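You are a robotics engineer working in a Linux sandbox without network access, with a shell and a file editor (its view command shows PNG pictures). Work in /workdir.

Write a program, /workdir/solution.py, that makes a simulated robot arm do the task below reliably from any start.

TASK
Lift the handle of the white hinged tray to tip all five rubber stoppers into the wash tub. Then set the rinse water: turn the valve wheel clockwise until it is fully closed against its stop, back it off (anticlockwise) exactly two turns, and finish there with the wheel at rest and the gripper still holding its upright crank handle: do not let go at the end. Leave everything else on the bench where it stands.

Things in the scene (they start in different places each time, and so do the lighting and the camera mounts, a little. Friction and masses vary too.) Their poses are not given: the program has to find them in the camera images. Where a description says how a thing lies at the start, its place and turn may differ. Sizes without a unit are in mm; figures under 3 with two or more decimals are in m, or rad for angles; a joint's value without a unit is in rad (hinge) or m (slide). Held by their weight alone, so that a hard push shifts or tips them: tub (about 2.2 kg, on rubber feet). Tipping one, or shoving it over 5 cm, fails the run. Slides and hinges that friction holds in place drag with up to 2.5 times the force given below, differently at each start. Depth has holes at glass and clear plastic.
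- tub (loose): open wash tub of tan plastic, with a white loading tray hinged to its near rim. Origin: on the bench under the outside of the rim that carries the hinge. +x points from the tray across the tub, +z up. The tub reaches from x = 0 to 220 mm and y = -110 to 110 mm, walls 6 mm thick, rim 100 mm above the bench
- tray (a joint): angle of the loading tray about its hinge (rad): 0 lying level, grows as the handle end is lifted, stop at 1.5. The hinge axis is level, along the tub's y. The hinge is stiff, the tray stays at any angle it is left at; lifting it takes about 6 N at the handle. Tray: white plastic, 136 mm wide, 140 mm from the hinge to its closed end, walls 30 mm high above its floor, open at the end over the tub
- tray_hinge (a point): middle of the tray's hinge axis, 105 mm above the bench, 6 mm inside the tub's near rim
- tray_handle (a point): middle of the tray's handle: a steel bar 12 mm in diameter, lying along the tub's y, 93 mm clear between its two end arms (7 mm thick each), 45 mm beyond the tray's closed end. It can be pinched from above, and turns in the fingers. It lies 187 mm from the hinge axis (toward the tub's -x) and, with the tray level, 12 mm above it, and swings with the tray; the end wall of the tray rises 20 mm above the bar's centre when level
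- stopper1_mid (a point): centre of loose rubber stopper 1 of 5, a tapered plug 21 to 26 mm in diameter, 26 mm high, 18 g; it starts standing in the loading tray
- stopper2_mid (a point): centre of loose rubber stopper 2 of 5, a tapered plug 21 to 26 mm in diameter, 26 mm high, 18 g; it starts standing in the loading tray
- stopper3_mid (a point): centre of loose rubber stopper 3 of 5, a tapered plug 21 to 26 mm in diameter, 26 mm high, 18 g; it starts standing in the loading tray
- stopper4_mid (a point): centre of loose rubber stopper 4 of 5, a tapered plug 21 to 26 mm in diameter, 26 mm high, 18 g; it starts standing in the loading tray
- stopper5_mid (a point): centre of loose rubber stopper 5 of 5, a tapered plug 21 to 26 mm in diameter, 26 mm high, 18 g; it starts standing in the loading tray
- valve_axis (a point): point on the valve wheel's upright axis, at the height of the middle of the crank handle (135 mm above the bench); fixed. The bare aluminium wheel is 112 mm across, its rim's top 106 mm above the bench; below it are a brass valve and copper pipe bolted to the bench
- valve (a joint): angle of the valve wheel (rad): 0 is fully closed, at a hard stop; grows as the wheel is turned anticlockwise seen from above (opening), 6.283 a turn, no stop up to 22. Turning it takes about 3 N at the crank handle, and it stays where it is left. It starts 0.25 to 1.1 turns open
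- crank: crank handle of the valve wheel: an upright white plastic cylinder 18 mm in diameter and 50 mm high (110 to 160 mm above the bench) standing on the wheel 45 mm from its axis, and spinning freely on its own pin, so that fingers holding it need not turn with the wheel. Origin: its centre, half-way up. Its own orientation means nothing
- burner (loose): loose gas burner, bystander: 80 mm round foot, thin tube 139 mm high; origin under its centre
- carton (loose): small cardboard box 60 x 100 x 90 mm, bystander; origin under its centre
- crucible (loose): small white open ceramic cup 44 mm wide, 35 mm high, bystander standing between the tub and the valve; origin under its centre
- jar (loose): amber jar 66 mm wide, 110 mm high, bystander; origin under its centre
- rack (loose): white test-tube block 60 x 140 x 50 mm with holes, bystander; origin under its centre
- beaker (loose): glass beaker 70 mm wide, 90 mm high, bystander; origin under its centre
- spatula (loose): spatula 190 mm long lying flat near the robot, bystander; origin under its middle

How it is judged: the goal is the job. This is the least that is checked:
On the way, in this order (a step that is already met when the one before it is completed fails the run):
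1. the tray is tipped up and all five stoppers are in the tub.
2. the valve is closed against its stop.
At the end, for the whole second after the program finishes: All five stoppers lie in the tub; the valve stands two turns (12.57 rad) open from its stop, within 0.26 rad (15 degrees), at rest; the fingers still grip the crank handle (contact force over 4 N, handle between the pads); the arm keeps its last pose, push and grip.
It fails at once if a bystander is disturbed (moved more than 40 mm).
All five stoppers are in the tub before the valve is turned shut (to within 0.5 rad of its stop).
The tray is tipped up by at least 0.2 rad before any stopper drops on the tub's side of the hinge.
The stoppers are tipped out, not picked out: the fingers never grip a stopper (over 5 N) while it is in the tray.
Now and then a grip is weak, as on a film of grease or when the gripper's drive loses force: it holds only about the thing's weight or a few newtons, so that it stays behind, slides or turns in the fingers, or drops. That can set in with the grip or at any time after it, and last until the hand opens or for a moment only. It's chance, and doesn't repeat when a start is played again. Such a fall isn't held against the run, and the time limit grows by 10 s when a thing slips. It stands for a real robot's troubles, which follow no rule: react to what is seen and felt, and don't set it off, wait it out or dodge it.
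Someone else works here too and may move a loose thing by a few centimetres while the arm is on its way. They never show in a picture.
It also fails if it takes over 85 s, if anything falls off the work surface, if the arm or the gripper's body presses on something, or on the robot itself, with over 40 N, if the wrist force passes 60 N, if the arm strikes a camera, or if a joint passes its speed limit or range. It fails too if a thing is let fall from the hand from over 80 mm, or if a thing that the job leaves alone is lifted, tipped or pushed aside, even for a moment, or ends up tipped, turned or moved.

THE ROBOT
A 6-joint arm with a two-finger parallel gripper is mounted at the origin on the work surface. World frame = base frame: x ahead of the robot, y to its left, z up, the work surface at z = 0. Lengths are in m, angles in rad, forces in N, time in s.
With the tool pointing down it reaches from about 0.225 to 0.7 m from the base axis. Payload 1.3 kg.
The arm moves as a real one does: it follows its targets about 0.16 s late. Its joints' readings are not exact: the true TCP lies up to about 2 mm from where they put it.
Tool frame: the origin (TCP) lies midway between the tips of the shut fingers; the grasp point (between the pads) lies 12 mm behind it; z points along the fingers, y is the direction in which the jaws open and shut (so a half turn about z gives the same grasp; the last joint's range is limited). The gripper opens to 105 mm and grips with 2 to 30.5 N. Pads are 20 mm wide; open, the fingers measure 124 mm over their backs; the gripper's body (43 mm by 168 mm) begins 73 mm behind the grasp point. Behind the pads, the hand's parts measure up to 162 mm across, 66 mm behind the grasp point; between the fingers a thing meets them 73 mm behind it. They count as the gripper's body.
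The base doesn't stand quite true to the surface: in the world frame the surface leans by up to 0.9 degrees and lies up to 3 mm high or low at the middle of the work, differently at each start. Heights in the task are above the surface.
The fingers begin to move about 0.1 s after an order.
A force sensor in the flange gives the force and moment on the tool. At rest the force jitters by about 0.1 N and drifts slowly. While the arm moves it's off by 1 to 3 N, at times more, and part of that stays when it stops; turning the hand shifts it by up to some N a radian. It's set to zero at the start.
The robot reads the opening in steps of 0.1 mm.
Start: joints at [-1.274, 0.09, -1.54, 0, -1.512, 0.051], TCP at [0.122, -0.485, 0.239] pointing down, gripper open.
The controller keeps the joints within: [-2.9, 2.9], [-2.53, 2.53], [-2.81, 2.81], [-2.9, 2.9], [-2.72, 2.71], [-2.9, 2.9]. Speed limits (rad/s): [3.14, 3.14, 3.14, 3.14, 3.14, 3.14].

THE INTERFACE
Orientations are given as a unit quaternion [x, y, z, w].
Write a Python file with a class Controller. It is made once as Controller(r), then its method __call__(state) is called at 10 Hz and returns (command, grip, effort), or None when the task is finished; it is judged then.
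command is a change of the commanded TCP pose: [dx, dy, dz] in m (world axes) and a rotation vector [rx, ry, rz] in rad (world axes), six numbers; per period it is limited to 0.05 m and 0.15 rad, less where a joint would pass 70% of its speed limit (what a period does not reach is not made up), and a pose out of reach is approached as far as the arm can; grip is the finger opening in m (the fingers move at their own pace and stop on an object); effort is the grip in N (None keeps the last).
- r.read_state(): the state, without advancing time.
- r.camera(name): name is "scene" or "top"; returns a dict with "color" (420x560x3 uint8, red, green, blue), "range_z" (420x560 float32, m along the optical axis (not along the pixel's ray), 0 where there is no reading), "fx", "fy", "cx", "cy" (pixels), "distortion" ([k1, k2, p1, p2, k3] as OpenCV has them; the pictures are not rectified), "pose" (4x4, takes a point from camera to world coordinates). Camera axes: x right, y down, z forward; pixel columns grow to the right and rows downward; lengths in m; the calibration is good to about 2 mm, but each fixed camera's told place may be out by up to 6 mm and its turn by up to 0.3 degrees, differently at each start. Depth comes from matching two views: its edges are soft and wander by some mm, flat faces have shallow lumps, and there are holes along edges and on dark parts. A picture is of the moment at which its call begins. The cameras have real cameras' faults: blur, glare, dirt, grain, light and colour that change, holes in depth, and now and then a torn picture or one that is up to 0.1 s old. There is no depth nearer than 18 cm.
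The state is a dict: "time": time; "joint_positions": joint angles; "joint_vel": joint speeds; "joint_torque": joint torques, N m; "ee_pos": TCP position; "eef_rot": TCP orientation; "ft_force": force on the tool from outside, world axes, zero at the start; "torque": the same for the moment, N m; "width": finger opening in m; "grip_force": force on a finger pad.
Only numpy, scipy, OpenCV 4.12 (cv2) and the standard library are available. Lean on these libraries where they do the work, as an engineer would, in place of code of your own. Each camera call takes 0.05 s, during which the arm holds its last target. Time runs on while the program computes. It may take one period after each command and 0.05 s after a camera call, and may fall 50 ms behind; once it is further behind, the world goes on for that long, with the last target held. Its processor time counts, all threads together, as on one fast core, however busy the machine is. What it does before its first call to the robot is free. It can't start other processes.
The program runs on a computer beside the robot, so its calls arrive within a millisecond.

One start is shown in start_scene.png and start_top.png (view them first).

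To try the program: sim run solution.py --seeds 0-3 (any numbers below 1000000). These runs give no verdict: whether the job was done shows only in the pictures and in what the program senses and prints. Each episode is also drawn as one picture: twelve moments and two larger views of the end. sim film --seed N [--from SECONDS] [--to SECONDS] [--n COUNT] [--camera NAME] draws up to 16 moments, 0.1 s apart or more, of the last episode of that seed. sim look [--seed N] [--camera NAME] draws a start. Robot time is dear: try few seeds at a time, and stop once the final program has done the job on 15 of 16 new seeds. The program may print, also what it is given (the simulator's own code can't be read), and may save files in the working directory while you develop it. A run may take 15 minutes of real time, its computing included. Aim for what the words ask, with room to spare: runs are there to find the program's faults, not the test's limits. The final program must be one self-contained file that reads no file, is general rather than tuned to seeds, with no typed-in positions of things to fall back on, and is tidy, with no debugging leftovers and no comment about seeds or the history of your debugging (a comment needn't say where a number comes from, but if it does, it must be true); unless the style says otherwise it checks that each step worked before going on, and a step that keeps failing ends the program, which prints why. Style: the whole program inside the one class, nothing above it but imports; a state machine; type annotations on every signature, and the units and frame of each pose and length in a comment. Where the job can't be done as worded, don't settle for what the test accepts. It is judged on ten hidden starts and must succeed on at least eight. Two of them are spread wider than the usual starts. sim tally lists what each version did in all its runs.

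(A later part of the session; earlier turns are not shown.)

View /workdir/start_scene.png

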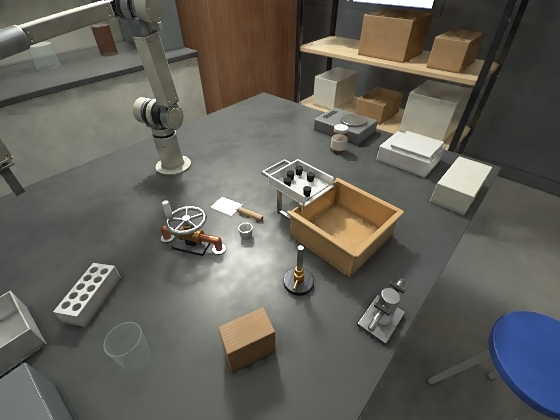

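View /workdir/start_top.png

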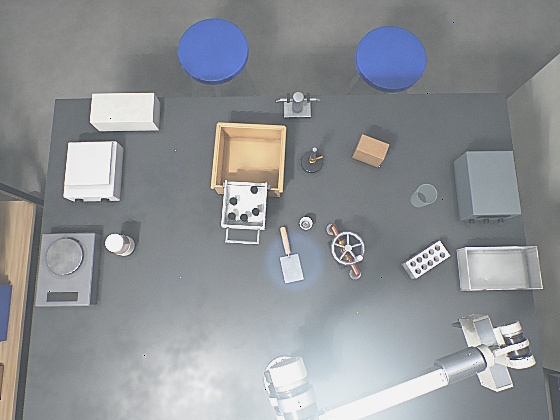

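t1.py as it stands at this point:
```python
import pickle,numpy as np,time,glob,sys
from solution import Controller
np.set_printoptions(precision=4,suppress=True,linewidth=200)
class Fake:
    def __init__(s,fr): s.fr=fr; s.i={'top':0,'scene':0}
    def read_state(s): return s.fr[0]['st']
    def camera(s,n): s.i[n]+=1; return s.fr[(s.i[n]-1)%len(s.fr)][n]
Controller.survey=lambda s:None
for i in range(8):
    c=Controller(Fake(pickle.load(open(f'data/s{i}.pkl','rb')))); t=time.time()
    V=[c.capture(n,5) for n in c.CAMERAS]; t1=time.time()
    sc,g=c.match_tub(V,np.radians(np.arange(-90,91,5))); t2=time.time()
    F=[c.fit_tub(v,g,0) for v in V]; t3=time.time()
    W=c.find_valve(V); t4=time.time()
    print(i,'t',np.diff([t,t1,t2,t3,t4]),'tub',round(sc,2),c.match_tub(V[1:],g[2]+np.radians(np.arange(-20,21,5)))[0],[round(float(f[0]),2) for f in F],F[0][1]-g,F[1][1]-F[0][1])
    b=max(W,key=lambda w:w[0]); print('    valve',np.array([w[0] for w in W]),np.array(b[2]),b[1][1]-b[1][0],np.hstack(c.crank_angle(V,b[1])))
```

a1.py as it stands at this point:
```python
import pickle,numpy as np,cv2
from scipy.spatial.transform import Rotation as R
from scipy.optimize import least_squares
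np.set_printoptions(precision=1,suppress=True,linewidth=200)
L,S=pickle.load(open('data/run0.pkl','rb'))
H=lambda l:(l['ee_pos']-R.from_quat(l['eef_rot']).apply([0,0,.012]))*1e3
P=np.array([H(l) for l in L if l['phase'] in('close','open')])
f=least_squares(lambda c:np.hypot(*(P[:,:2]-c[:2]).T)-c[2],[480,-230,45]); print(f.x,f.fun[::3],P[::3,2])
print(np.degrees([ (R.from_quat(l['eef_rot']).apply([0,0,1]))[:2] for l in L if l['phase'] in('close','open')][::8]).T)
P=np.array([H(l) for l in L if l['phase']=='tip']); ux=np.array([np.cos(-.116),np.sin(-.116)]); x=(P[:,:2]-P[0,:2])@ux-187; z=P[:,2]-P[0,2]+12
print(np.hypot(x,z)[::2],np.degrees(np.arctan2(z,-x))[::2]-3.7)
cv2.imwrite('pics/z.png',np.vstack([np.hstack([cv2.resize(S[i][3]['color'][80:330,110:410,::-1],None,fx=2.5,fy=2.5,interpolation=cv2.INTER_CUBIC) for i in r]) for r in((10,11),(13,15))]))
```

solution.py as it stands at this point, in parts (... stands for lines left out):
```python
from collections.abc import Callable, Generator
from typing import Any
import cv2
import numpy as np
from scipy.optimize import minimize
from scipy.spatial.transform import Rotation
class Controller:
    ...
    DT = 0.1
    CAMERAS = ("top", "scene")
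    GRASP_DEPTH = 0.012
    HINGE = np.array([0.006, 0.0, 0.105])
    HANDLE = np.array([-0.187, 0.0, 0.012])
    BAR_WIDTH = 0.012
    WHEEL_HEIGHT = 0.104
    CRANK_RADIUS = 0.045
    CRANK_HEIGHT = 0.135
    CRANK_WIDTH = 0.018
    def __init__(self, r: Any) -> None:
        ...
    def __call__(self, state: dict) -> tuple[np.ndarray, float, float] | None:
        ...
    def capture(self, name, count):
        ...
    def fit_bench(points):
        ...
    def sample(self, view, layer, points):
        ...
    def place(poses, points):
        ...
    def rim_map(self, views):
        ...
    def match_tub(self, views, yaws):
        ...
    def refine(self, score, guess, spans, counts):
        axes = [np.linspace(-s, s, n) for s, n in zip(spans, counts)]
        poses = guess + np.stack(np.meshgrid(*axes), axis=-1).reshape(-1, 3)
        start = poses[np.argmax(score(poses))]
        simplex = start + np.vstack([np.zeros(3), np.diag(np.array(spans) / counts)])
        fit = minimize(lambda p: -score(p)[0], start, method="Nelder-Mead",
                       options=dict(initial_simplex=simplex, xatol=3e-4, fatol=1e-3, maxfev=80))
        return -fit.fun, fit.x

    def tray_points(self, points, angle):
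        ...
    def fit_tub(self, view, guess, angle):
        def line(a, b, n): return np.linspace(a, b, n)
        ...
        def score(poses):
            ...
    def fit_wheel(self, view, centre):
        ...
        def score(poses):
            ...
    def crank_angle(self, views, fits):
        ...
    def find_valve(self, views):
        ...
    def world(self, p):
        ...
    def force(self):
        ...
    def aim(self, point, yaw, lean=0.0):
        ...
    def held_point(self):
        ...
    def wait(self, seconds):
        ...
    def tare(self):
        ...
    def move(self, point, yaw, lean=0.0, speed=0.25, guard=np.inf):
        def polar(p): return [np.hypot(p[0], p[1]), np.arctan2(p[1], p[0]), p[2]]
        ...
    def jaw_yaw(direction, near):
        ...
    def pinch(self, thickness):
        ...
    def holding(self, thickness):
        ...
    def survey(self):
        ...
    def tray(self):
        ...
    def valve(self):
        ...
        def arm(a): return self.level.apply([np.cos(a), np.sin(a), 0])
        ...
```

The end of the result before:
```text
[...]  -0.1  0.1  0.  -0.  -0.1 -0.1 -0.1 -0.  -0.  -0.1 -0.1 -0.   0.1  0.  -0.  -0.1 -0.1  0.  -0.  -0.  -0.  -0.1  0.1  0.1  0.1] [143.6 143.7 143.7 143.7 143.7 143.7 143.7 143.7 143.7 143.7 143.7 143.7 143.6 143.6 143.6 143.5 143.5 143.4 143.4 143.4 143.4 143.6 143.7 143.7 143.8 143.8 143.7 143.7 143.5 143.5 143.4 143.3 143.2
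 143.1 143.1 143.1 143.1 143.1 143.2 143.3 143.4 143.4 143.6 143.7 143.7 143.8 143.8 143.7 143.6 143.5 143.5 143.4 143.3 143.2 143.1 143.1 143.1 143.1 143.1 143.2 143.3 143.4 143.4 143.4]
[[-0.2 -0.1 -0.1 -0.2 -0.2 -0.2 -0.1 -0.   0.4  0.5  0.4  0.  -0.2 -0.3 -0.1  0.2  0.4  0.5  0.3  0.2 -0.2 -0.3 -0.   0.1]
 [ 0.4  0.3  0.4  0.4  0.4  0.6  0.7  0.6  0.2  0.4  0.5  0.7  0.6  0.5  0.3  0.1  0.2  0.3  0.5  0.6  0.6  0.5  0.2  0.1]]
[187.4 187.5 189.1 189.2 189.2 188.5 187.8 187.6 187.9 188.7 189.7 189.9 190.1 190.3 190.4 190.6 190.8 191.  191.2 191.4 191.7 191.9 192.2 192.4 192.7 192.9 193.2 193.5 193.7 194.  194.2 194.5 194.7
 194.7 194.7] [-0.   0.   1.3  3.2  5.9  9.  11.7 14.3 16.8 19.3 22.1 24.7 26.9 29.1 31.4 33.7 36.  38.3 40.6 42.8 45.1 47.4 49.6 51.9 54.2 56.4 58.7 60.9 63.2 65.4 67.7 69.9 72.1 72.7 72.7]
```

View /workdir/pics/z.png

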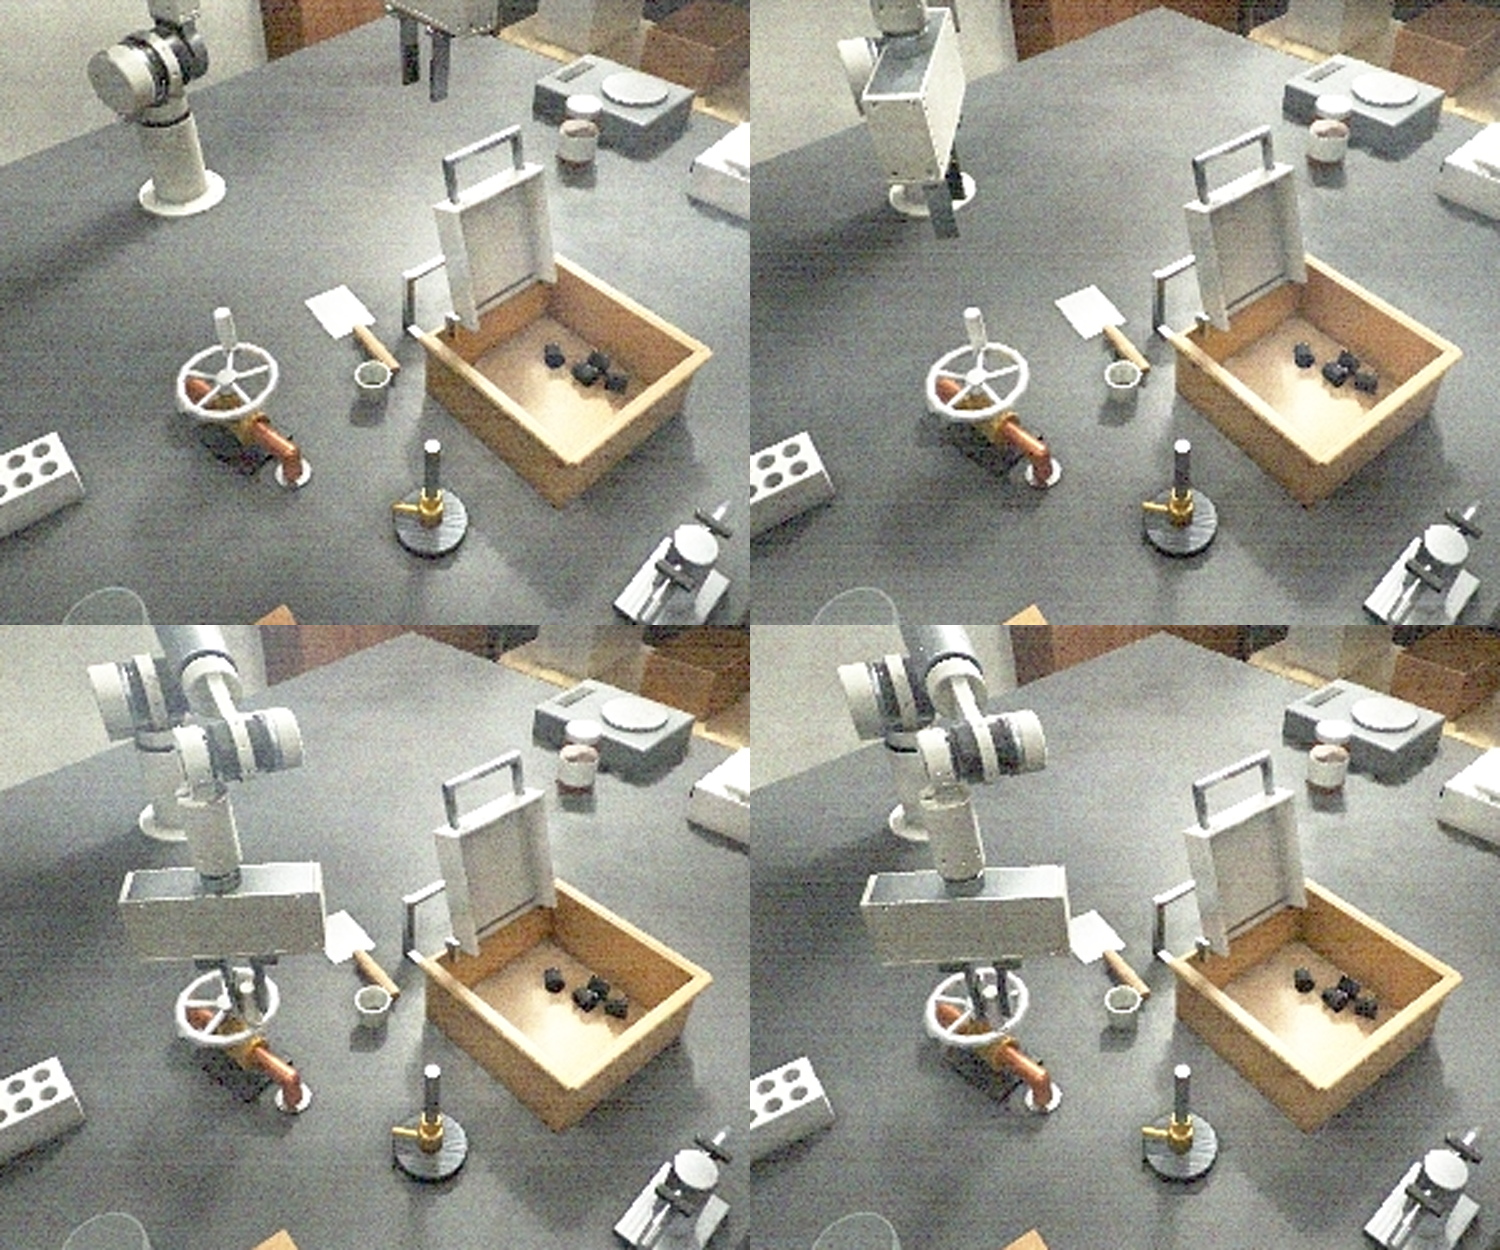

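```bash
cd /workdir; cat > solution.py <<'E'
from collections import Counter, deque
from collections.abc import Callable, Generator
from typing import Any

import cv2
import numpy as np
from scipy.optimize import least_squares, minimize
from scipy.spatial.transform import Rotation


class Controller:
    """Tips the stoppers into the tub, shuts the valve and backs it off two turns.

    Each state is a generator that yields once per control period and returns
    the name of the next state.

    Units are m, rad, N and s. Frames:
      world  the robot's base frame
      bench  world x and y, with z the height above the (slightly leaning) bench
      tub    origin under the hinged rim, +x across the tub, +z up
      tray   origin on the hinge, the tub's axes turned by the tray's tilt
      wheel  origin on the bench under the valve axis, +x along a spoke, +z up
    A planar pose is (x m, y m, yaw rad) in the bench frame.
    """

    Steps = Generator[None, None, Any]
    View = dict[str, Any]

    DT = 0.1                                 # s, control period
    CAMERAS = ("top", "scene")
    MAX_VISITS = 6                           # entries into one state before giving up

    GRASP_DEPTH = 0.012                      # m, grasp point behind the TCP along tool z
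    SHOULDER = np.array([0.0, 0.0, 0.223])   # m, world
    WRIST_LENGTH = 0.272                     # m, grasp point to wrist centre along tool z
    EASY_REACH = 0.765                       # m, shoulder to wrist with the elbow still bent
    TOUCH_EFFORT = 2.5                       # N, pinch that feels for a handle
    BUMP_FORCE = 8.0                         # N, ends a guarded move
    OVERLOAD = 32.0                          # N, ends work on a handle

    HINGE = np.array([0.006, 0.0, 0.105])    # m, tub frame
    HANDLE = np.array([-0.187, 0.0, 0.012])  # m, tray frame
    BAR_WIDTH = 0.012                        # m
    BAR_OPENING = 0.042                      # m, leaves a finger room between bar and end wall
    BAR_SINK = 0.008                         # m, extra grip depth: the bar rolls toward the tips
    BAR_EFFORT = 25.0                        # N
    POUR_TILT = 1.2                          # rad, tray angle for pouring
    STEEP_TILT = 1.4                         # rad, tray angle if a stopper stays behind
    TILT_RATE = 0.2                          # rad/s
    TRAY_GIVE = 5e-5                         # m/N per period, yielding to forces across the arc

    WHEEL_HEIGHT = 0.104                     # m, bench frame, rim and spokes
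    SPOKE_PITCH = 2 * np.pi / 5              # rad; the crank stands on one of five spokes
    CRANK_RADIUS = 0.045                     # m, from the valve axis
    CRANK_HEIGHT = 0.135                     # m, bench frame
    CRANK_WIDTH = 0.018                      # m
    CRANK_OPENING = 0.05                     # m
    CRANK_EFFORT = 30.0                      # N
    CLOSE_RATE = 0.6                         # rad/s
    OPEN_RATE = 1.0                          # rad/s
    STOP_FORCE = 15.0                        # N along the circle, twice the wheel's worst drag
    BACK_OFF = 4 * np.pi                     # rad

    # ------------------------------------------------------------ state machine

    def __init__(self, r: Any) -> None:
        cv2.setNumThreads(1)
        self.robot = r
        self.state = r.read_state()

        self.target = np.array(self.state["ee_pos"])  # m, world, wanted TCP
        self.target_rot = Rotation.from_quat(self.state["eef_rot"])  # tool to world
        self.sent, self.sent_rot = self.target, self.target_rot  # the same, as last commanded
        tool_x = self.target_rot.apply([1, 0, 0])
        self.point = self.held_point()       # m, world, wanted grasp point
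        self.yaw = float(np.arctan2(tool_x[1], tool_x[0]))  # rad, world, heading of tool x
        self.lean = 0.0                      # rad, about tool x
        self.grip = float(self.state["width"])  # m
        self.effort = 10.0                   # N
        self.bias = np.zeros(3)              # N, world, force reading without contact

        self.rays: dict[str, np.ndarray] = {}    # per camera and pixel: world m per m of range
        self.planes: dict[str, np.ndarray] = {}  # per camera: bench as world z = a x + b y + c
        self.bench = np.zeros(3)             # mean of those planes
        self.level = Rotation.identity()     # turns world z onto the bench's normal

        self.tub = np.zeros(3)               # planar pose
        self.tub_offset = np.zeros(3)        # planar pose, best estimate minus the scene camera's
        self.tilt = 0.0                      # rad, tray angle
        self.tilt_goal = self.POUR_TILT      # rad
        self.axis = np.zeros(2)              # m, world xy of the valve axis
        self.axis_seen = np.zeros(2)         # m, the same according to the scene camera
        self.axis_felt = False               # whether self.axis has been corrected by touch
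        self.centre = np.zeros(3)            # m, world, centre of the grasp point's circle
        self.trail: deque[np.ndarray] = deque(maxlen=20)  # m, world xy, latest points on it
        self.angle = 0.0                     # rad, world heading of the crank, counting turns
        self.first_angle = 0.0               # rad, self.angle at the start
        self.stop: float | None = None       # rad, self.angle with the valve shut

        self.states: dict[str, Callable[[], Controller.Steps]] = {
            step.__name__: step for step in (
                self.survey, self.approach_tray, self.grasp_bar, self.tip_tray, self.check_tray,
                self.release_bar, self.leave_tray, self.grasp_crank, self.close_valve,
                self.open_valve, self.check_valve, self.release_crank)}
        self.visits: Counter[str] = Counter()
        self.trouble = ""
        self.phase = "survey"
        self.running = self.survey()

    def __call__(self, state: dict[str, Any]) -> tuple[np.ndarray, float, float] | None:
        self.state = state
        while True:
            try:
                next(self.running)
                break
            except StopIteration as end:
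                self.phase = end.value
            if self.phase == "done":
                print("Done: tray emptied, valve shut and backed off two turns.")
                return None
            self.visits[self.phase] += 1
            if self.phase == "failed" or self.visits[self.phase] > self.MAX_VISITS:
                print(f"Giving up: {self.trouble}.")
                return None
            self.running = self.states[self.phase]()
        turn = (self.target_rot * self.sent_rot.inv()).as_rotvec()
        command = np.r_[self.target - self.sent, turn]  # m and rad, world
        self.sent, self.sent_rot = self.target, self.target_rot
        return command, self.grip, self.effort

    def setback(self, reason: str, next_state: str) -> str:
        """Reports a check that did not pass and hands on the state that deals with it."""
        self.trouble = reason
        print(f"{self.state['time']:.1f} s, {self.phase}: {reason}")
        return next_state

    # ------------------------------------------------------------------- states

    def survey(self) -> Steps:
        """Finds the bench, the tub and the valve with both cameras."""
        yield
        views = [self.capture(name, 5) for name in self.CAMERAS]
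        self.bench = np.mean(list(self.planes.values()), axis=0)
        self.level = Rotation.from_rotvec([self.bench[1], -self.bench[0], 0])

        guess = self.match_tub(views, np.radians(np.arange(-180, 180, 5)))
        scores, tubs = zip(*(self.fit_tub(view, guess) for view in views))
        if np.mean(scores) < 1.0:
            return self.setback("the tub is not to be seen", "survey")
        self.tub = np.mean(tubs, axis=0)
        self.tub_offset = self.tub - tubs[-1]

        score, wheels = self.find_wheel(views)
        angle = self.find_crank(views, wheels)
        if score < 0.45 or angle is None:
            return self.setback("the valve is not to be seen", "survey")
        self.axis, self.axis_seen = wheels[:, :2].mean(axis=0), wheels[-1, :2]
        self.angle = self.first_angle = angle
        return "approach_tray"

    def approach_tray(self) -> Steps:
        """Hovers over the tray's handle and looks again, as the tub may have been moved."""
        self.grip = self.BAR_OPENING
        bar = self.bar_point()
        hover = bar + (0, 0, 0.06)  # m, world
        yaw = self.jaw_yaw(self.tub[2], bar)
        if np.linalg.norm(hover - self.point) > 0.15:
            yield from self.move(hover + (0, 0, 0.05), yaw)
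        yield from self.move(hover, yaw, self.reach_lean(hover, yaw), speed=0.12)
        if self.look_at_tray() is None:
            return self.setback("the tub is not to be seen", "approach_tray")
        if np.linalg.norm(self.bar_point() - bar) > 0.006:
            return self.setback("the tray's handle has moved", "approach_tray")
        return "grasp_bar"

    def grasp_bar(self) -> Steps:
        """Lowers the fingers round the handle bar, centres on it and grips."""
        bar, yaw = self.bar_point(), self.jaw_yaw(self.tub[2], self.point, self.yaw)
        yield from self.move(np.r_[bar[:2], self.point[2]], yaw, self.lean)
        yield from self.tare()
        lean = self.reach_lean(bar, yaw)
        if not (yield from self.move(bar, yaw, lean, speed=0.05, guard=self.BUMP_FORCE)):
            return self.setback("the fingers bumped on the way to the bar", "release_bar")
        if not (yield from self.take(self.BAR_WIDTH, self.BAR_EFFORT)):
            return self.setback("no firm grip on the bar", "release_bar")
        return "tip_tray"

    def tip_tray(self) -> Steps:
        """Carries the bar along its arc, yielding to any force across the arc."""
        hinge_axis = self.level.apply([-np.sin(self.tub[2]), np.cos(self.tub[2]), 0])  # world
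        hinge = self.point - self.bar_arm(self.tilt)  # m, world
        while self.tilt < self.tilt_goal:
            self.tilt = min(self.tilt + self.TILT_RATE * self.DT, self.tilt_goal)
            arm = self.bar_arm(self.tilt)
            along = np.cross(hinge_axis, arm) / np.linalg.norm(arm)
            force = self.force()
            hinge = hinge + self.TRAY_GIVE * (force - (force @ along) * along)
            self.aim(hinge + arm, self.yaw, self.reach_lean(hinge + arm, self.yaw))
            yield
            if not self.holding(self.BAR_WIDTH):
                return self.setback("the grip on the bar gave way", "release_bar")
            if np.linalg.norm(self.force()) > self.OVERLOAD:
                return self.setback("the tray is jammed", "release_bar")
        return "check_tray"

    def check_tray(self) -> Steps:
        """Makes sure that the tray stands steep and that no stopper is left in it."""
        yield from self.wait(0.8)
        view = self.look_at_tray()
        if view is None:
            return self.setback("the tub is not to be seen", "check_tray")
        if self.tilt < self.POUR_TILT - 0.2:
            return self.setback("the tray stayed behind the hand", "release_bar")
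        if self.stopper_in_tray(view):
            self.tilt_goal = self.STEEP_TILT
            return self.setback("a stopper is still in the tray", "tip_tray")
        return "leave_tray"

    def release_bar(self) -> Steps:
        """Lets go and backs off for a new try."""
        yield from self.let_go(self.BAR_OPENING)
        above = self.point + (0, 0, 0.055)  # m, world
        yield from self.move(above, self.yaw, self.reach_lean(above, self.yaw), speed=0.12)
        self.look_at_tray()
        return "approach_tray"

    def leave_tray(self) -> Steps:
        """Lets go of the raised tray and swings round to the valve, inside the tray's radius."""
        yield from self.let_go(self.BAR_OPENING)
        above = self.point + (0, 0, 0.045)  # m, world
        yield from self.move(above, self.yaw, self.reach_lean(above, self.yaw), speed=0.1)
        if self.state["width"] < self.BAR_OPENING - 0.005:
            return self.setback("the fingers did not open", "failed")
        radius = min(np.linalg.norm(above[:2]) - 0.08, 0.55)  # m, from the base axis
        inside = np.r_[self.axis * radius / np.linalg.norm(self.axis), above[2]]  # m, world
        yield from self.move(inside, self.jaw_yaw(self.heading(self.axis), inside, self.yaw))
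        return "grasp_crank"

    def grasp_crank(self) -> Steps:
        """Grips the crank; the first time, a light pinch crosswise centres it on the pads."""
        self.grip = self.CRANK_OPENING
        arm = self.crank_arm(self.angle)
        crank = self.to_world(np.r_[self.axis, self.CRANK_HEIGHT]) + arm  # m, world
        grip_yaw = self.jaw_yaw(self.heading(self.axis) + np.pi / 2, crank)
        yaw = grip_yaw if self.axis_felt else self.jaw_yaw(self.heading(self.axis), crank, self.yaw)
        yield from self.move(crank + (0, 0, 0.06), yaw)
        yield from self.tare()
        if not (yield from self.move(crank, yaw, speed=0.05, guard=self.BUMP_FORCE)):
            return self.setback("the fingers bumped on the way to the crank", "release_crank")
        if not self.axis_felt:
            if not (yield from self.pinch(self.CRANK_WIDTH)):
                return self.setback("the crank is not between the fingers", "release_crank")
            self.grip, self.effort = self.CRANK_OPENING, 10.0
            yield from self.wait(0.3)
            yield from self.move(self.point, grip_yaw)
        if not (yield from self.take(self.CRANK_WIDTH, self.CRANK_EFFORT)):
            return self.setback("no firm grip on the crank", "release_crank")

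        seen = self.spoke_angle()
        self.angle = self.angle if seen is None else seen
        self.centre = np.r_[self.held_point()[:2], self.point[2]] - self.crank_arm(self.angle)
        self.axis, self.axis_felt = self.centre[:2].copy(), True
        self.trail.clear()
        return "close_valve" if self.stop is None else "open_valve"

    def close_valve(self) -> Steps:
        """Turns clockwise until the wheel stands still under a firm push."""
        wanted = self.angle  # rad, world heading
        while self.angle > self.first_angle - self.BACK_OFF:
            before = self.angle
            wanted -= self.CLOSE_RATE * self.DT
            fault = yield from self.turn_to(wanted)
            if fault:
                return self.setback(fault, "release_crank")
            anticlockwise = self.crank_arm(self.angle + np.pi / 2) / self.CRANK_RADIUS
            stalled = before - self.angle < 0.4 * self.CLOSE_RATE * self.DT
            if stalled and self.force() @ anticlockwise > self.STOP_FORCE:
                yield from self.ease_off()
                if not self.wheel_in_step():
                    return self.setback("the crank has slid in the fingers", "release_crank")
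                self.stop = self.angle
                return "open_valve"
        return self.setback("the valve has no stop within two turns", "failed")

    def open_valve(self) -> Steps:
        """Turns to two turns from the stop, slowing down as the wheel gets there."""
        wanted = self.angle  # rad, world heading
        step_limit = self.OPEN_RATE * self.DT  # rad
        while abs(left := self.stop + self.BACK_OFF - self.angle) > 0.02:
            wanted += np.sign(left) * min(0.12 * abs(left) + 0.006, step_limit)
            fault = yield from self.turn_to(wanted)
            if fault:
                return self.setback(fault, "release_crank")
        return "check_valve"

    def check_valve(self) -> Steps:
        """Comes to rest, then checks the grip and the wheel's angle."""
        yield from self.ease_off()
        in_step = self.wheel_in_step()
        yield
        if not self.holding(self.CRANK_WIDTH):
            return self.setback("the grip on the crank gave way", "release_crank")
        if not in_step:
            return self.setback("the crank has slid in the fingers", "release_crank")
        if abs(self.stop + self.BACK_OFF - self.angle) > 0.07:
            return self.setback("the wheel came to rest off its mark", "open_valve")
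        return "done"

    def release_crank(self) -> Steps:
        """Lets go, clears the camera's view and finds the crank again, keeping the turn count."""
        yield from self.let_go(self.CRANK_OPENING)
        yield from self.move(self.point + (0, 0, 0.06), self.yaw, speed=0.12)
        aside = self.axis * (1 - 0.07 / np.linalg.norm(self.axis))  # m, bench xy
        yield from self.move(self.to_world(np.r_[aside, 0.22]), self.yaw)
        for _ in range(3):
            view = self.capture("scene", 3)
            angle = self.find_crank([view], self.fit_wheel(view, self.axis_seen, 0.002)[1][None])
            if angle is not None:
                self.angle = self.nearest(angle, self.angle)
                return "grasp_crank"
            yield
        return self.setback("the crank is not to be seen", "failed")

    # ------------------------------------------------------------ tray and wheel

    def tray_to_tub(self, points: np.ndarray, tilt: float) -> np.ndarray:
        """Tray-frame points (m) in the tub frame (m) at a tilt (rad)."""
        return self.HINGE + Rotation.from_rotvec([0, tilt, 0]).apply(points)

    def bar_arm(self, tilt: float) -> np.ndarray:
        """Vector from the hinge to the bar (m, world) at a tilt (rad)."""
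        return (self.level * Rotation.from_euler("ZY", [self.tub[2], tilt])).apply(self.HANDLE)

    def bar_point(self) -> np.ndarray:
        """Where the grasp point goes to hold the bar (m, world)."""
        hinge = self.to_world(self.place(self.tub, self.HINGE)[0, 0])
        return hinge + self.bar_arm(self.tilt) - (0, 0, self.BAR_SINK)

    def reach_lean(self, point: np.ndarray, yaw: float) -> float:
        """Lean (rad) about the bar that keeps the elbow bent at a grasp point (m, world)."""
        reach = np.linalg.norm(point + (0, 0, self.WRIST_LENGTH) - self.SHOULDER)
        lean = np.clip((reach - self.EASY_REACH) / self.WRIST_LENGTH, 0, 0.4)
        return float(lean * np.sign(np.sin(self.tub[2] - yaw)))

    def crank_arm(self, angle: float) -> np.ndarray:
        """Vector from the valve axis to the crank (m, world) at a heading (rad)."""
        return self.CRANK_RADIUS * self.level.apply([np.cos(angle), np.sin(angle), 0])

    def turn_to(self, wanted: float) -> Steps:
        """Leads the crank toward a heading (rad) for one period; returns a fault or ''."""
        self.aim(self.centre + self.crank_arm(wanted), self.yaw)
        yield
        if not self.holding(self.CRANK_WIDTH):
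            return "the grip on the crank gave way"
        if np.linalg.norm(self.force()) > self.OVERLOAD or abs(wanted - self.angle) > 1.0:
            return "the wheel is jammed"
        self.track_wheel()
        if np.linalg.norm(self.centre[:2] - self.axis) > 0.007:
            return "the crank has slid in the fingers"
        return ""

    def track_wheel(self) -> None:
        """Updates the circle's centre and the crank's heading from the path the wheel imposes."""
        here = self.held_point()[:2]  # m, world
        if not self.trail or np.linalg.norm(here - self.trail[-1]) > 0.002:
            self.trail.append(here)
            trail, known = np.array(self.trail), self.centre[:2].copy()

            def misfit(centre: np.ndarray) -> np.ndarray:
                off_circle = np.linalg.norm(trail - centre, axis=1) - self.CRANK_RADIUS
                return 1000 * np.r_[off_circle, 1.5 * (centre - known)]  # mm

            self.centre[:2] = least_squares(misfit, known, method="lm").x
        self.angle = self.nearest(self.heading(here - self.centre[:2]), self.angle)

    def ease_off(self) -> Steps:
        """Takes the push off the crank and lets the wheel come to rest."""
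        self.aim(self.centre + self.crank_arm(self.angle), self.yaw)
        yield from self.wait(0.6)
        self.track_wheel()

    def wheel_in_step(self) -> bool:
        """False if the spokes are seen to stand at another angle than the hand says."""
        seen = self.spoke_angle()
        return seen is None or abs(seen - self.angle) < 0.09

    # ------------------------------------------------------------- arm and hand

    @staticmethod
    def heading(vector: np.ndarray) -> float:
        """Direction (rad) of a world vector, seen from above."""
        return float(np.arctan2(vector[1], vector[0]))

    @staticmethod
    def nearest(angle: float, reference: float, period: float = 2 * np.pi) -> float:
        """The equivalent of an angle (rad) that lies nearest to a reference (rad)."""
        return reference + (angle - reference + period / 2) % period - period / 2

    def jaw_yaw(self, direction: float, point: np.ndarray, present: float | None = None) -> float:
        """Tool yaw (rad) with the jaws along a world direction (rad) at a point (m, world).

        Of the two that do, this is the one nearer the last joint's mid-range, or the
        one nearer the present yaw if that leaves the joint well within its range.
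        """
        mid_range = self.heading(point)
        if present is not None:
            yaw = self.nearest(direction + np.pi / 2, present, np.pi)
            if abs(yaw - mid_range) < 2.3:
                return yaw
        return self.nearest(direction + np.pi / 2, mid_range, np.pi)

    def to_world(self, point: np.ndarray) -> np.ndarray:
        """A bench-frame point (m) in the world frame (m)."""
        return point + (0, 0, point[:2] @ self.bench[:2] + self.bench[2])

    def held_point(self) -> np.ndarray:
        """Measured grasp point (m, world)."""
        behind = Rotation.from_quat(self.state["eef_rot"]).apply([0, 0, self.GRASP_DEPTH])
        return self.state["ee_pos"] - behind

    def force(self) -> np.ndarray:
        """Contact force on the tool (N, world)."""
        return self.state["ft_force"] - self.bias

    def holding(self, thickness: float) -> bool:
        """Whether the fingers press firmly on something of this thickness (m)."""
        return (abs(self.state["width"] - thickness) < 0.0025
                and self.state["grip_force"] > 0.5 * self.effort)

    def aim(self, point: np.ndarray, yaw: float, lean: float = 0.0) -> None:
        """Sets the wanted grasp point (m, world), and the yaw and lean (rad) of the hand."""
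        self.point, self.yaw, self.lean = point, yaw, lean
        self.target_rot = self.level * Rotation.from_euler("ZX", [yaw, np.pi + lean])
        self.target = point + self.target_rot.apply([0, 0, self.GRASP_DEPTH])

    def wait(self, seconds: float) -> Steps:
        for _ in range(round(seconds / self.DT)):
            yield

    def tare(self) -> Steps:
        """Zeroes the force reading; the hand must be at rest and touch nothing."""
        first = self.state["ft_force"]
        yield
        self.bias = (first + self.state["ft_force"]) / 2

    def move(self, point: np.ndarray, yaw: float, lean: float = 0.0,
             speed: float = 0.25, guard: float = np.inf) -> Steps:
        """Moves the grasp point to a point (m, world), curving round the base.

        Speed is the mean in m/s. Returns False if the force passed the guard (N).
        """
        start = np.array([np.hypot(*self.point[:2]), self.heading(self.point), self.point[2],
                          self.yaw, self.lean])
        change = np.array([np.hypot(*point[:2]), self.heading(point), point[2], yaw, lean]) - start
        length = np.linalg.norm(change[:3] * (1, start[0], 1))  # m
        ticks = int(max(length / speed, np.linalg.norm(change[3:]) / 0.9) / self.DT) + 2
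        for tick in range(1, ticks + 9):
            share = min(tick / ticks, 1)
            radius, bearing, z, *angles = start + change * share ** 2 * (3 - 2 * share)
            self.aim(np.array([radius * np.cos(bearing), radius * np.sin(bearing), z]), *angles)
            yield
            if np.linalg.norm(self.force()) > guard:
                return False
            if tick > ticks + 1 and np.abs(self.state["joint_vel"]).max() < 0.04:
                break
        if np.isinf(guard) and np.linalg.norm(self.state["ee_pos"] - self.target) > 0.01:
            # The arm dropped part of the commands: order the rest from where it stands.
            self.sent = np.array(self.state["ee_pos"])
            self.sent_rot = Rotation.from_quat(self.state["eef_rot"])
            yield from self.wait(0.5)
        return True

    def pinch(self, thickness: float) -> Steps:
        """Closes lightly on a handle (thickness in m) and shifts until both pads touch it."""
        yield from self.tare()
        jaw = self.target_rot.apply([0, 1, 0])  # world
        self.grip, self.effort = 0.0, self.TOUCH_EFFORT
        yield from self.wait(0.2)
        for _ in range(15):
            before = self.state["width"]
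            yield
            gap = self.state["width"] - thickness  # m, left at the pad that does not touch
            if gap < -0.003:
                return False
            if before - self.state["width"] > 0.0005:
                continue
            if gap < 0.001:
                return True
            push = self.force() @ jaw
            if abs(push) > 1.0:
                self.aim(self.point + jaw * np.sign(push) * gap / 2, self.yaw, self.lean)
                yield from self.wait(0.3)
        return False

    def take(self, thickness: float, effort: float) -> Steps:
        """Centres on a handle (thickness in m) and grips it (N); returns whether it is held."""
        if not (yield from self.pinch(thickness)):
            return False
        self.effort = effort
        yield from self.wait(0.3)
        return self.holding(thickness)

    def let_go(self, opening: float) -> Steps:
        """Stops where the hand is and opens the fingers (m)."""
        self.aim(self.held_point(), self.yaw, self.lean)
        yield from self.wait(0.2)
        self.grip, self.effort = opening, 10.0
        yield from self.wait(0.4)

    # ------------------------------------------------------------------- vision

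    def capture(self, name: str, count: int) -> View:
        """Merges several pictures into layers: height (m, bench frame), grey, thin bright lines."""
        shots = [self.robot.camera(name) for _ in range(count)]
        cam = shots[0]
        pose = np.array(cam["pose"])  # camera to world, m
        lens = np.array([[cam["fx"], 0, cam["cx"]], [0, cam["fy"], cam["cy"]], [0, 0, 1]])
        distortion = np.array(cam["distortion"])
        if name not in self.rays:
            rows, cols = cam["range_z"].shape
            pixels = np.dstack(np.meshgrid(np.arange(cols), np.arange(rows))).astype(np.float32)
            flat = cv2.undistortPoints(pixels.reshape(-1, 1, 2), lens, distortion)
            rays = np.dstack([flat.reshape(rows, cols, 2), np.ones((rows, cols))])
            self.rays[name] = rays @ pose[:3, :3].T

        ranges = np.sort([shot["range_z"] for shot in shots], axis=0)
        readings = (ranges > 0).sum(axis=0)
        median = np.take_along_axis(ranges, (count - 1 - readings // 2)[None], axis=0)[0]
        median[readings == 0] = np.nan
        cloud = self.rays[name] * median[..., None] + pose[:3, 3]  # m, world
        if name not in self.planes:
            self.planes[name] = self.fit_bench(cloud[::3, ::3].reshape(-1, 3))
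        plane = self.planes[name]
        height = cloud[..., 2] - cloud[..., :2] @ plane[:2] - plane[2]

        color = np.mean([shot["color"] for shot in shots], axis=0, dtype=np.float32)
        grey = np.minimum(color[..., 1], color[..., 2])  # dims brass and copper
        ridge = cv2.GaussianBlur(grey, (0, 0), 0.8) - cv2.GaussianBlur(grey, (0, 0), 2.2)
        # Holes lie mostly along edges, so they get a height between bench and rims.
        return {"pose": pose, "lens": lens, "distortion": distortion, "plane": plane,
                "height": np.nan_to_num(height, nan=0.06).astype(np.float32),
                "grey": grey, "ridge": np.tanh(ridge / 25)}

    @staticmethod
    def fit_bench(points: np.ndarray) -> np.ndarray:
        """Plane z = a x + b y + c through the bench's share of a cloud (m, world)."""
        x, y, z = points.T
        points = points[(x > 0.2) & (x < 0.8) & (abs(y) < 0.45) & (abs(z) < 0.035)]
        design = np.c_[points[:, :2], np.ones(len(points))]
        keep = np.ones(len(points), bool)
        for tolerance in (0.012, 0.008, 0.006, 0.005, 0.005):  # m
            plane = np.linalg.lstsq(design[keep], points[keep, 2], rcond=None)[0]
            keep = abs(points[:, 2] - design @ plane) < tolerance
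        return plane

    @staticmethod
    def sample(view: View, points: np.ndarray, *layers: str) -> list[np.ndarray]:
        """Reads layers at the pixels that show an (m, n, 3) array of points (m, bench frame)."""
        world = points.copy()
        world[..., 2] += points[..., :2] @ view["plane"][:2] + view["plane"][2]
        local = (world - view["pose"][:3, 3]) @ view["pose"][:3, :3]  # m, camera frame
        # Written out, as cv2.projectPoints spends most of its time on an unused Jacobian.
        x, y = local[..., 0] / local[..., 2], local[..., 1] / local[..., 2]
        k1, k2, p1, p2, k3 = view["distortion"]
        rr = x * x + y * y
        gain = 1 + rr * (k1 + rr * (k2 + rr * k3))
        (fx, _, cx), (_, fy, cy), _ = view["lens"]
        u = (x * gain + 2 * p1 * x * y + p2 * (rr + 2 * x * x)) * fx + cx
        v = (y * gain + 2 * p2 * x * y + p1 * (rr + 2 * y * y)) * fy + cy
        u, v = u.astype(np.float32), v.astype(np.float32)
        return [cv2.remap(view[layer], u, v, cv2.INTER_LINEAR) for layer in layers]

    @staticmethod
    def place(poses: np.ndarray, points: np.ndarray) -> np.ndarray:
        """A thing's own n points (m) at each of m planar poses: (m, n, 3) in m, bench frame."""
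        x, y, yaw = np.atleast_2d(poses).T[..., None]
        px, py, pz = np.atleast_2d(points).T
        cos, sin = np.cos(yaw), np.sin(yaw)
        return np.dstack([x + cos * px - sin * py, y + sin * px + cos * py, pz + np.zeros_like(x)])

    @staticmethod
    def best_pose(score: Callable[[np.ndarray], np.ndarray], guess: np.ndarray,
                  spans: tuple[float, float, float], count: int) -> tuple[float, np.ndarray]:
        """Best score and its planar pose within spans (m, m, rad) of a guessed one."""
        axes = [np.linspace(-span, span, count) for span in spans]
        poses = guess + np.stack(np.meshgrid(*axes), axis=-1).reshape(-1, 3)
        start = poses[np.argmax(score(poses))]
        simplex = start + np.vstack([np.zeros(3), np.diag(spans) / count])

        def cost(pose: np.ndarray) -> float:
            return -float(score(pose)[0])

        fit = minimize(cost, start, method="Nelder-Mead", options={
            "initial_simplex": simplex, "xatol": 3e-4, "fatol": 1e-3, "maxfev": 80})
        return -fit.fun, fit.x

    def rim_map(self, views: list[View]) -> tuple[np.ndarray, np.ndarray]:
        """A 5 mm grid (m, bench xy) and how surely each cell holds something at rim height."""
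        x, y = np.mgrid[-0.1:1.15:0.005, -0.8:0.8:0.005]
        grid = np.dstack([x, y, np.full_like(x, self.WHEEL_HEIGHT)])
        heights = np.array([self.sample(view, grid, "height")[0] for view in views])
        return grid[..., :2], np.clip(1 - abs(heights - 0.11) / 0.06, 0, 1).mean(axis=0)

    def match_tub(self, views: list[View], yaws: np.ndarray) -> np.ndarray:
        """Rough planar pose of the tub, at one of the given yaws (rad)."""
        grid, rims = self.rim_map(views)
        u, v = np.mgrid[-42:43, -42:43] * 0.005  # m, world axes
        middle = 0.04  # m, tub x of the template's centre
        best, pose = -np.inf, np.zeros(3)
        for yaw in yaws:
            cos, sin = np.cos(yaw), np.sin(yaw)
            x, y = u * cos + v * sin + middle, abs(v * cos - u * sin)  # m, tub frame
            tray = (x > -0.134) & (x < 0.015) & (y < 0.068)
            hollow = (x > 0.012) & (x < 0.208) & (y < 0.098)
            rim = (x > -0.008) & (x < 0.228) & (y < 0.118)
            beside_tray = (x > -0.12) & (x < 0) & (y < 0.09)
            shape = np.select([tray, hollow, rim, beside_tray], [0.6, -0.4, 1, -0.4])
            match = cv2.matchTemplate(rims, shape.astype(np.float32), cv2.TM_CCORR)
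            _, score, _, (col, row) = cv2.minMaxLoc(match)
            if score > best:
                best = score
                pose = np.r_[grid[row + 42, col + 42] - (middle * cos, middle * sin), yaw]
        return pose

    def fit_tub(self, view: View, guess: np.ndarray) -> tuple[float, np.ndarray]:
        """Score (0 to 2) and planar pose of the tub, from its rim and the tray's edges."""
        rim = [(0.01, -0.112, 0.1), (0.222, -0.112, 0.1),
               (0.222, 0.112, 0.1), (0.01, 0.112, 0.1)]  # m, tub frame
        walls = [(0.01, -0.067, 0.032), (-0.141, -0.067, 0.032),
                 (-0.141, 0.067, 0.032), (0.01, 0.067, 0.032)]  # m, tray frame
        handle = [(-0.15, -0.05, 0.014), (-0.187, -0.05, 0.014),
                  (-0.187, 0.05, 0.014), (-0.15, 0.05, 0.014)]  # m, tray frame
        outlines = (rim, self.tray_to_tub(walls, self.tilt), self.tray_to_tub(handle, self.tilt))
        model = np.vstack([np.linspace(a, b, count) for corners, counts in
                           zip(outlines, ((16, 16, 16), (16, 16, 16), (5, 20, 5)))
                           for a, b, count in zip(corners, corners[1:], counts)])

        def score(poses: np.ndarray) -> np.ndarray:
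            height, ridge = self.sample(view, self.place(poses, model), "height", "ridge")
            excess = height - model[:, 2]  # m; much higher means hidden by the arm
            return (ridge * (excess < 0.05) + np.clip(1 - abs(excess) / 0.08, 0, 1)).mean(axis=1)

        return self.best_pose(score, guess, (0.016, 0.016, 0.12), 11)

    def fit_tilt(self, view: View, tub: np.ndarray) -> float:
        """Tilt (rad) at which the tray's floor best fits the heights, given the tub's pose."""
        floor = np.mgrid[-0.125:-0.04:10j, -0.04:0.05:10j, 0.002:0.002:1j].reshape(3, -1).T  # m, tray
        tilts = np.arange(0, 1.51, 0.01)
        points = np.vstack([self.place(tub, self.tray_to_tub(floor, tilt)) for tilt in tilts])
        miss = abs(self.sample(view, points, "height")[0] - points[..., 2])  # m
        return float(tilts[np.argmin(np.minimum(miss, 0.008).mean(axis=1))])

    def look_at_tray(self) -> View | None:
        """Updates the tub's pose and the tilt with the scene camera, which the arm leaves clear."""
        view = self.capture("scene", 3)
        guess = self.match_tub([view], self.tub[2] + np.radians(np.arange(-25, 26, 5)))
        if self.tilt > 0:
            self.tilt = self.fit_tilt(view, guess)
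        score, tub = self.fit_tub(view, guess)
        if score < 0.9:
            return None
        if self.tilt > 0:
            self.tilt = self.fit_tilt(view, tub)
        self.tub = tub + self.tub_offset
        return view

    def stopper_in_tray(self, view: View) -> bool:
        """Whether a dark patch of a stopper's size stands out from the tray's floor."""
        cells = np.mgrid[-0.13:0.012:0.002, -0.058:0.06:0.002, 0.015:0.015:1j]  # m, tray frame
        in_tub = self.tray_to_tub(cells.reshape(3, -1).T, self.tilt)
        points = self.place(self.tub - self.tub_offset, in_tub).reshape(*cells.shape[1:3], 3)
        grey, height = self.sample(view, points, "grey", "height")
        suspect = (grey < 0.6 * np.median(grey)) & (abs(height - points[..., 2]) < 0.015)
        return bool(cv2.erode(suspect.astype(np.uint8), np.ones((6, 6), np.uint8), borderValue=0).any())

    def spoke_points(self) -> np.ndarray:
        """Points along the five spokes (m, wheel frame)."""
        return np.array([(r * np.cos(a), r * np.sin(a), self.WHEEL_HEIGHT)
                         for a in np.arange(5) * self.SPOKE_PITCH
                         for r in np.linspace(0.016, 0.042, 7)])

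    def fit_wheel(self, view: View, centre: np.ndarray, span: float) -> tuple[float, np.ndarray]:
        """Score (0 to 1) and planar pose of the wheel within a span (m) of a centre (m, bench xy)."""
        ring = [(0.052 * np.cos(a), 0.052 * np.sin(a), self.WHEEL_HEIGHT)  # m, wheel frame
                for a in np.linspace(0, 2 * np.pi, 40, endpoint=False)]
        model = np.vstack([ring, self.spoke_points()])

        def score(poses: np.ndarray) -> np.ndarray:
            return self.sample(view, self.place(poses, model), "ridge")[0].mean(axis=1)

        return self.best_pose(score, np.r_[centre, 0], (span, span, self.SPOKE_PITCH / 2), 11)

    def find_wheel(self, views: list[View]) -> tuple[float, np.ndarray]:
        """Score and planar pose per view of the most wheel-like thing at rim height."""
        grid, rims = self.rim_map(views)
        radius = np.hypot(*np.mgrid[-18:19, -18:19]) * 0.005  # m
        hub, ring, outside = radius < 0.012, abs(radius - 0.052) < 0.007, abs(radius - 0.075) < 0.01
        match = cv2.filter2D(rims, -1, np.select([hub, ring, outside], [1, 1, -0.6]))
        match[np.linalg.norm(grid - self.tub[:2], axis=2) < 0.15] = -np.inf
        best, wheels = -np.inf, np.zeros((len(views), 3))
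        for _ in range(4):
            centre = grid[np.unravel_index(np.argmax(match), match.shape)]
            match[np.linalg.norm(grid - centre, axis=2) < 0.08] = -np.inf
            scores, poses = zip(*(self.fit_wheel(view, centre, 0.015) for view in views))
            if np.mean(scores) > best:
                best, wheels = float(np.mean(scores)), np.array(poses)
        return best, wheels

    def find_crank(self, views: list[View], wheels: np.ndarray) -> float | None:
        """World heading (rad) of the spoke that carries the crank, given each view's wheel pose."""
        post = np.array([(self.CRANK_RADIUS, 0, z) for z in (0.135, 0.142, 0.149)])  # m, wheel
        spoke = np.mean([self.nearest(yaw, wheels[0, 2], self.SPOKE_PITCH) for yaw in wheels[:, 2]])
        headings = spoke + np.arange(5) * self.SPOKE_PITCH
        heights = [self.sample(view, self.place(np.c_[np.tile(wheel[:2], (5, 1)), headings], post),
                               "height")[0] for view, wheel in zip(views, wheels)]
        miss = abs(np.array(heights) - post[:, 2]).mean(axis=(0, 2))  # m
        return float(headings[np.argmin(miss)]) if miss.min() < 0.022 else None

    def spoke_angle(self) -> float | None:
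        """World heading (rad) of the spoke nearest self.angle; None if too few spokes show."""
        view = self.capture("scene", 3)
        headings = self.angle + np.linspace(-0.5, 0.5, 127) * self.SPOKE_PITCH
        poses = np.c_[np.tile(self.axis_seen, (len(headings), 1)), headings]
        height, ridge = self.sample(view, self.place(poses, self.spoke_points()), "height", "ridge")
        score = (ridge * (height < self.WHEEL_HEIGHT + 0.012)).mean(axis=1)
        return float(headings[np.argmax(score)]) if score.max() - score.min() > 0.25 else None
E
cat > t1.py <<'E'
import pickle,numpy as np,time,glob,sys
from solution import Controller
np.set_printoptions(precision=4,suppress=True,linewidth=200)
class Fake:
    def __init__(s,fr): s.fr=fr; s.i={'top':0,'scene':0}
    def read_state(s): return s.fr[0]['st']
    def camera(s,n): s.i[n]+=1; return s.fr[(s.i[n]-1)%len(s.fr)][n]
def surveyed(fr):
    c=Controller(Fake(fr)); g=c.survey(); next(g)
    try: next(g)
    except StopIteration as e: assert e.value=='approach_tray'
    return c
if __name__=='__main__':
  for i in range(8):
    t=time.time(); c=surveyed(pickle.load(open(f'data/s{i}.pkl','rb'))); t1=time.time(); tub=c.tub.copy()
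    c.tilt=.1; v=c.look_at_tray(); t2=time.time(); tl=c.tilt; c.tilt=0
    print(i,round(t1-t,2),round(t2-t1,2),tub,c.tub-tub,tl,c.stopper_in_tray(v),c.axis,round(c.angle,3),c.spoke_angle()-c.angle,c.find_crank([v],c.fit_wheel(v,c.axis_seen,.002)[1][None]))
  c=surveyed(pickle.load(open(f'data/s0.pkl','rb'))); L,S=pickle.load(open('data/run0.pkl','rb')); tub=c.tub.copy()
  for idx,a in(([10],2.42),([11],2.42),([13,14],.14),([15,16],12.57)):
    c.robot=Fake([{'scene':S[i][3]} for i in idx]); c.tilt=1; v=c.look_at_tray(); c.angle=a
    print(c.tub-tub,c.tilt,c.stopper_in_tray(v),c.spoke_angle())
E
python3 t1.py
```

```text
0 0.28 0.05 [ 0.6031  0.0725 -0.1159] [ 0.0044 -0.0021  0.0178] 0.03 True [ 0.4825 -0.2345] 2.428 0.0 2.428066146195685
Traceback (most recent call last):
  File "/workdir/t1.py", line 17, in <module>
    print(i,round(t1-t,2),round(t2-t1,2),tub,c.tub-tub,tl,c.stopper_in_tray(v),c.axis,round(c.angle,3),c.spoke_angle()-c.angle,c.find_crank([v],c.fit_wheel(v,c.axis_seen,.002)[1][None]))
                                                          ~~~~~~~~~~~~~~~~~^^^
  File "/workdir/solution.py", line 672, in stopper_in_tray
    grey, height = self.sample(view, points, "grey", "height")
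                   ~~~~~~~~~~~^^^^^^^^^^^^^^^^^^^^^^^^^^^^^^^^
  File "/workdir/solution.py", line 560, in sample
    world[..., 2] += points[..., :2] @ view["plane"][:2] + view["plane"][2]
                                       ~~~~^^^^^^^^^
TypeError: 'NoneType' object is not subscriptable
```

```bash
cd /workdir; wc -l solution.py; cat > t2.py <<'E'
from t1 import *
import cv2
for i in range(8):
    c=surveyed(pickle.load(open(f'data/s{i}.pkl','rb'))); v=c.capture('scene',3); ref=c.tub-c.tub_offset
    g=c.match_tub([v],c.tub[2]+np.radians(np.arange(-25,26,5))); s,f=c.fit_tub(v,g)
    print(i,c.tub_offset,g-ref,c.fit_tilt(v,g),round(s,2),f-ref,c.fit_tilt(v,ref))
E
python3 t2.py
```

```text
726 solution.py
0 [0.0026 0.0007 0.0004] [ 0.0049 -0.0072  0.0004] 0.04 1.39 [0.0001 0.0002 0.0011] 0.02
1 [-0.0023  0.0023  0.0056] [ 0.0042 -0.0108  0.0056] 0.21 1.45 [0.0007 0.0002 0.0047] 0.21
2 [ 0.0038 -0.0014 -0.0053] [ 0.0058 -0.0103 -0.0053] 0.02 1.57 [-0.0001 -0.      0.0008] 0.02
3 [ 0.0007 -0.0019  0.0074] [ 0.0018 -0.0104  0.0074] 0.0 1.5 [ 0.      0.0002 -0.0012] 0.0
4 [ 0.0014 -0.0019 -0.0028] [ 0.0108 -0.0073 -0.0028] 0.02 1.43 [0.0001 0.     0.0003] 0.01
5 [ 0.0003  0.0016 -0.0028] [ 0.003  -0.0111 -0.0028] 0.04 1.48 [-0.0002  0.0005 -0.0037] 0.04
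6 [-0.0026  0.0002 -0.0011] [ 0.0012 -0.0075 -0.0011] 0.0 1.44 [ 0.     -0.     -0.0003] 0.0
7 [-0.0009 -0.0035  0.0063] [ 0.007  -0.0133  0.0063] 0.03 1.34 [ 0.0001 -0.0004 -0.0009] 0.02
```

```bash
cd /workdir; python3 - <<'E'
s=open('solution.py').read()
a=s.index('    def fit_tub('); b=s.index('    def stopper_in_tray')
s=s[:a]+'''    @staticmethod
    def outline(corners: list[tuple[float, float, float]], counts: tuple[int, ...]) -> np.ndarray:
        """Points (m) along the lines from corner to corner (m), so many per line."""
        return np.vstack([np.linspace(a, b, n) for a, b, n in zip(corners, corners[1:], counts)])

    def edge_score(self, view: View, points: np.ndarray) -> np.ndarray:
        """How well each row of points (m, bench frame) lies on bright edges at its height, 0 to 2."""
        height, ridge = self.sample(view, points, "height", "ridge")
        excess = height - points[..., 2]  # m; much higher means hidden by the arm
        return (ridge * (excess < 0.05) + np.clip(1 - abs(excess) / 0.08, 0, 1)).mean(axis=1)

    def tray_edges(self, tilt: float) -> np.ndarray:
        """Points on the tops of the tray's walls and its handle (m, tub frame) at a tilt (rad)."""
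        walls = self.outline([(0.01, -0.067, 0.032), (-0.141, -0.067, 0.032),
                              (-0.141, 0.067, 0.032), (0.01, 0.067, 0.032)], (16, 16, 16))
        handle = self.outline([(-0.15, -0.05, 0.014), (-0.187, -0.05, 0.014),
                               (-0.187, 0.05, 0.014), (-0.15, 0.05, 0.014)], (5, 20, 5))
        return self.tray_to_tub(np.vstack([walls, handle]), tilt)  # both in m, tray frame

    def fit_tub(self, view: View, guess: np.ndarray, tilt: float | None) -> tuple[float, np.ndarray]:
        """Score and planar pose of the tub, from its rim and, at a known tilt (rad), the tray."""
        model = self.outline([(0.01, -0.112, 0.1), (0.222, -0.112, 0.1),
                              (0.222, 0.112, 0.1), (0.01, 0.112, 0.1)], (16, 16, 16))  # m, tub frame
        if tilt is not None:
            model = np.vstack([model, self.tray_edges(tilt)])

        def score(poses: np.ndarray) -> np.ndarray:
            return self.edge_score(view, self.place(poses, model))

        return self.best_pose(score, guess, (0.02, 0.02, 0.12), 13)

    def fit_tilt(self, view: View, tub: np.ndarray) -> float:
        """The tray's tilt (rad), given the tub's planar pose."""
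        tilts = np.arange(0, 1.51, 0.01)
        points = np.vstack([self.place(tub, self.tray_edges(tilt)) for tilt in tilts])
        return float(tilts[np.argmax(self.edge_score(view, points))])

    def look_at_tray(self) -> View | None:
        """Updates the tub's pose and the tilt with the scene camera, which the arm leaves clear."""
        view = self.capture("scene", 3)
        tub = self.match_tub([view], self.tub[2] + np.radians(np.arange(-25, 26, 5)))
        tilt = self.tilt
        if tilt > 0:
            _, tub = self.fit_tub(view, tub, None)
            tilt = self.fit_tilt(view, tub)
        score, tub = self.fit_tub(view, tub, tilt)
        if score < 0.9:
            return None
        self.tub, self.tilt = tub + self.tub_offset, tilt
        return view

'''+s[b:]
s=s.replace("self.fit_tub(view, guess) for","self.fit_tub(view, guess, 0.0) for")
open('solution.py','w').write(s)
E
python3 t1.py
```

```text
0 0.31 0.07 [ 0.6031  0.0728 -0.1123] [ 0.0014 -0.0007  0.0042] 0.01 True [ 0.4825 -0.2345] 2.428 0.0 2.428066146195685
1 0.26 0.07 [0.6196 0.3444 0.2186] [ 0.0021 -0.0024  0.0213] 0.03 True [ 0.5438 -0.3764] -0.226 0.0 -0.23532755652086473
2 0.27 0.07 [ 0.6138  0.1874 -0.2092] [ 0.0011 -0.0007  0.0041] 0.01 True [ 0.6631 -0.1707] 4.569 0.0 4.574003802503879
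3 0.28 0.07 [0.639  0.2023 0.0331] [-0.     -0.0002 -0.0007] 0.0 True [ 0.5647 -0.2195] 3.926 -0.00997331001139612 3.9220893762638505
4 0.28 0.07 [ 0.5564  0.2986 -0.2008] [ 0.0015 -0.0011  0.0066] 0.01 True [ 0.5338 -0.126 ] 0.198 -0.009973310011396203 0.2085653691965913
5 0.27 0.07 [ 0.6126  0.2727 -0.1167] [-0.0001  0.0003 -0.0038] 0.0 True [ 0.6019 -0.1585] 4.595 -0.009973310011396563 4.603929433665466
6 0.28 0.07 [ 0.6362  0.2504 -0.0657] [ 0.0001  0.     -0.0003] 0.0 True [ 0.5754 -0.2384] -0.606 0.0 -0.6027882294958031
7 0.28 0.07 [ 0.5823  0.3254 -0.1413] [ 0.0014 -0.0011  0.0069] 0.01 True [ 0.4326 -0.132 ] 0.353 0.0 0.34843118521632266
[-0.0024  0.0018 -0.0079] 1.24 False 2.429973310011396
[-0.0027 -0.0009  0.0142] 1.24 False 2.429973310011396
[-0.0018  0.0006  0.001 ] 1.24 False 0.14
[-0.0023 -0.0004  0.0111] 1.24 False 12.470266899886038
```

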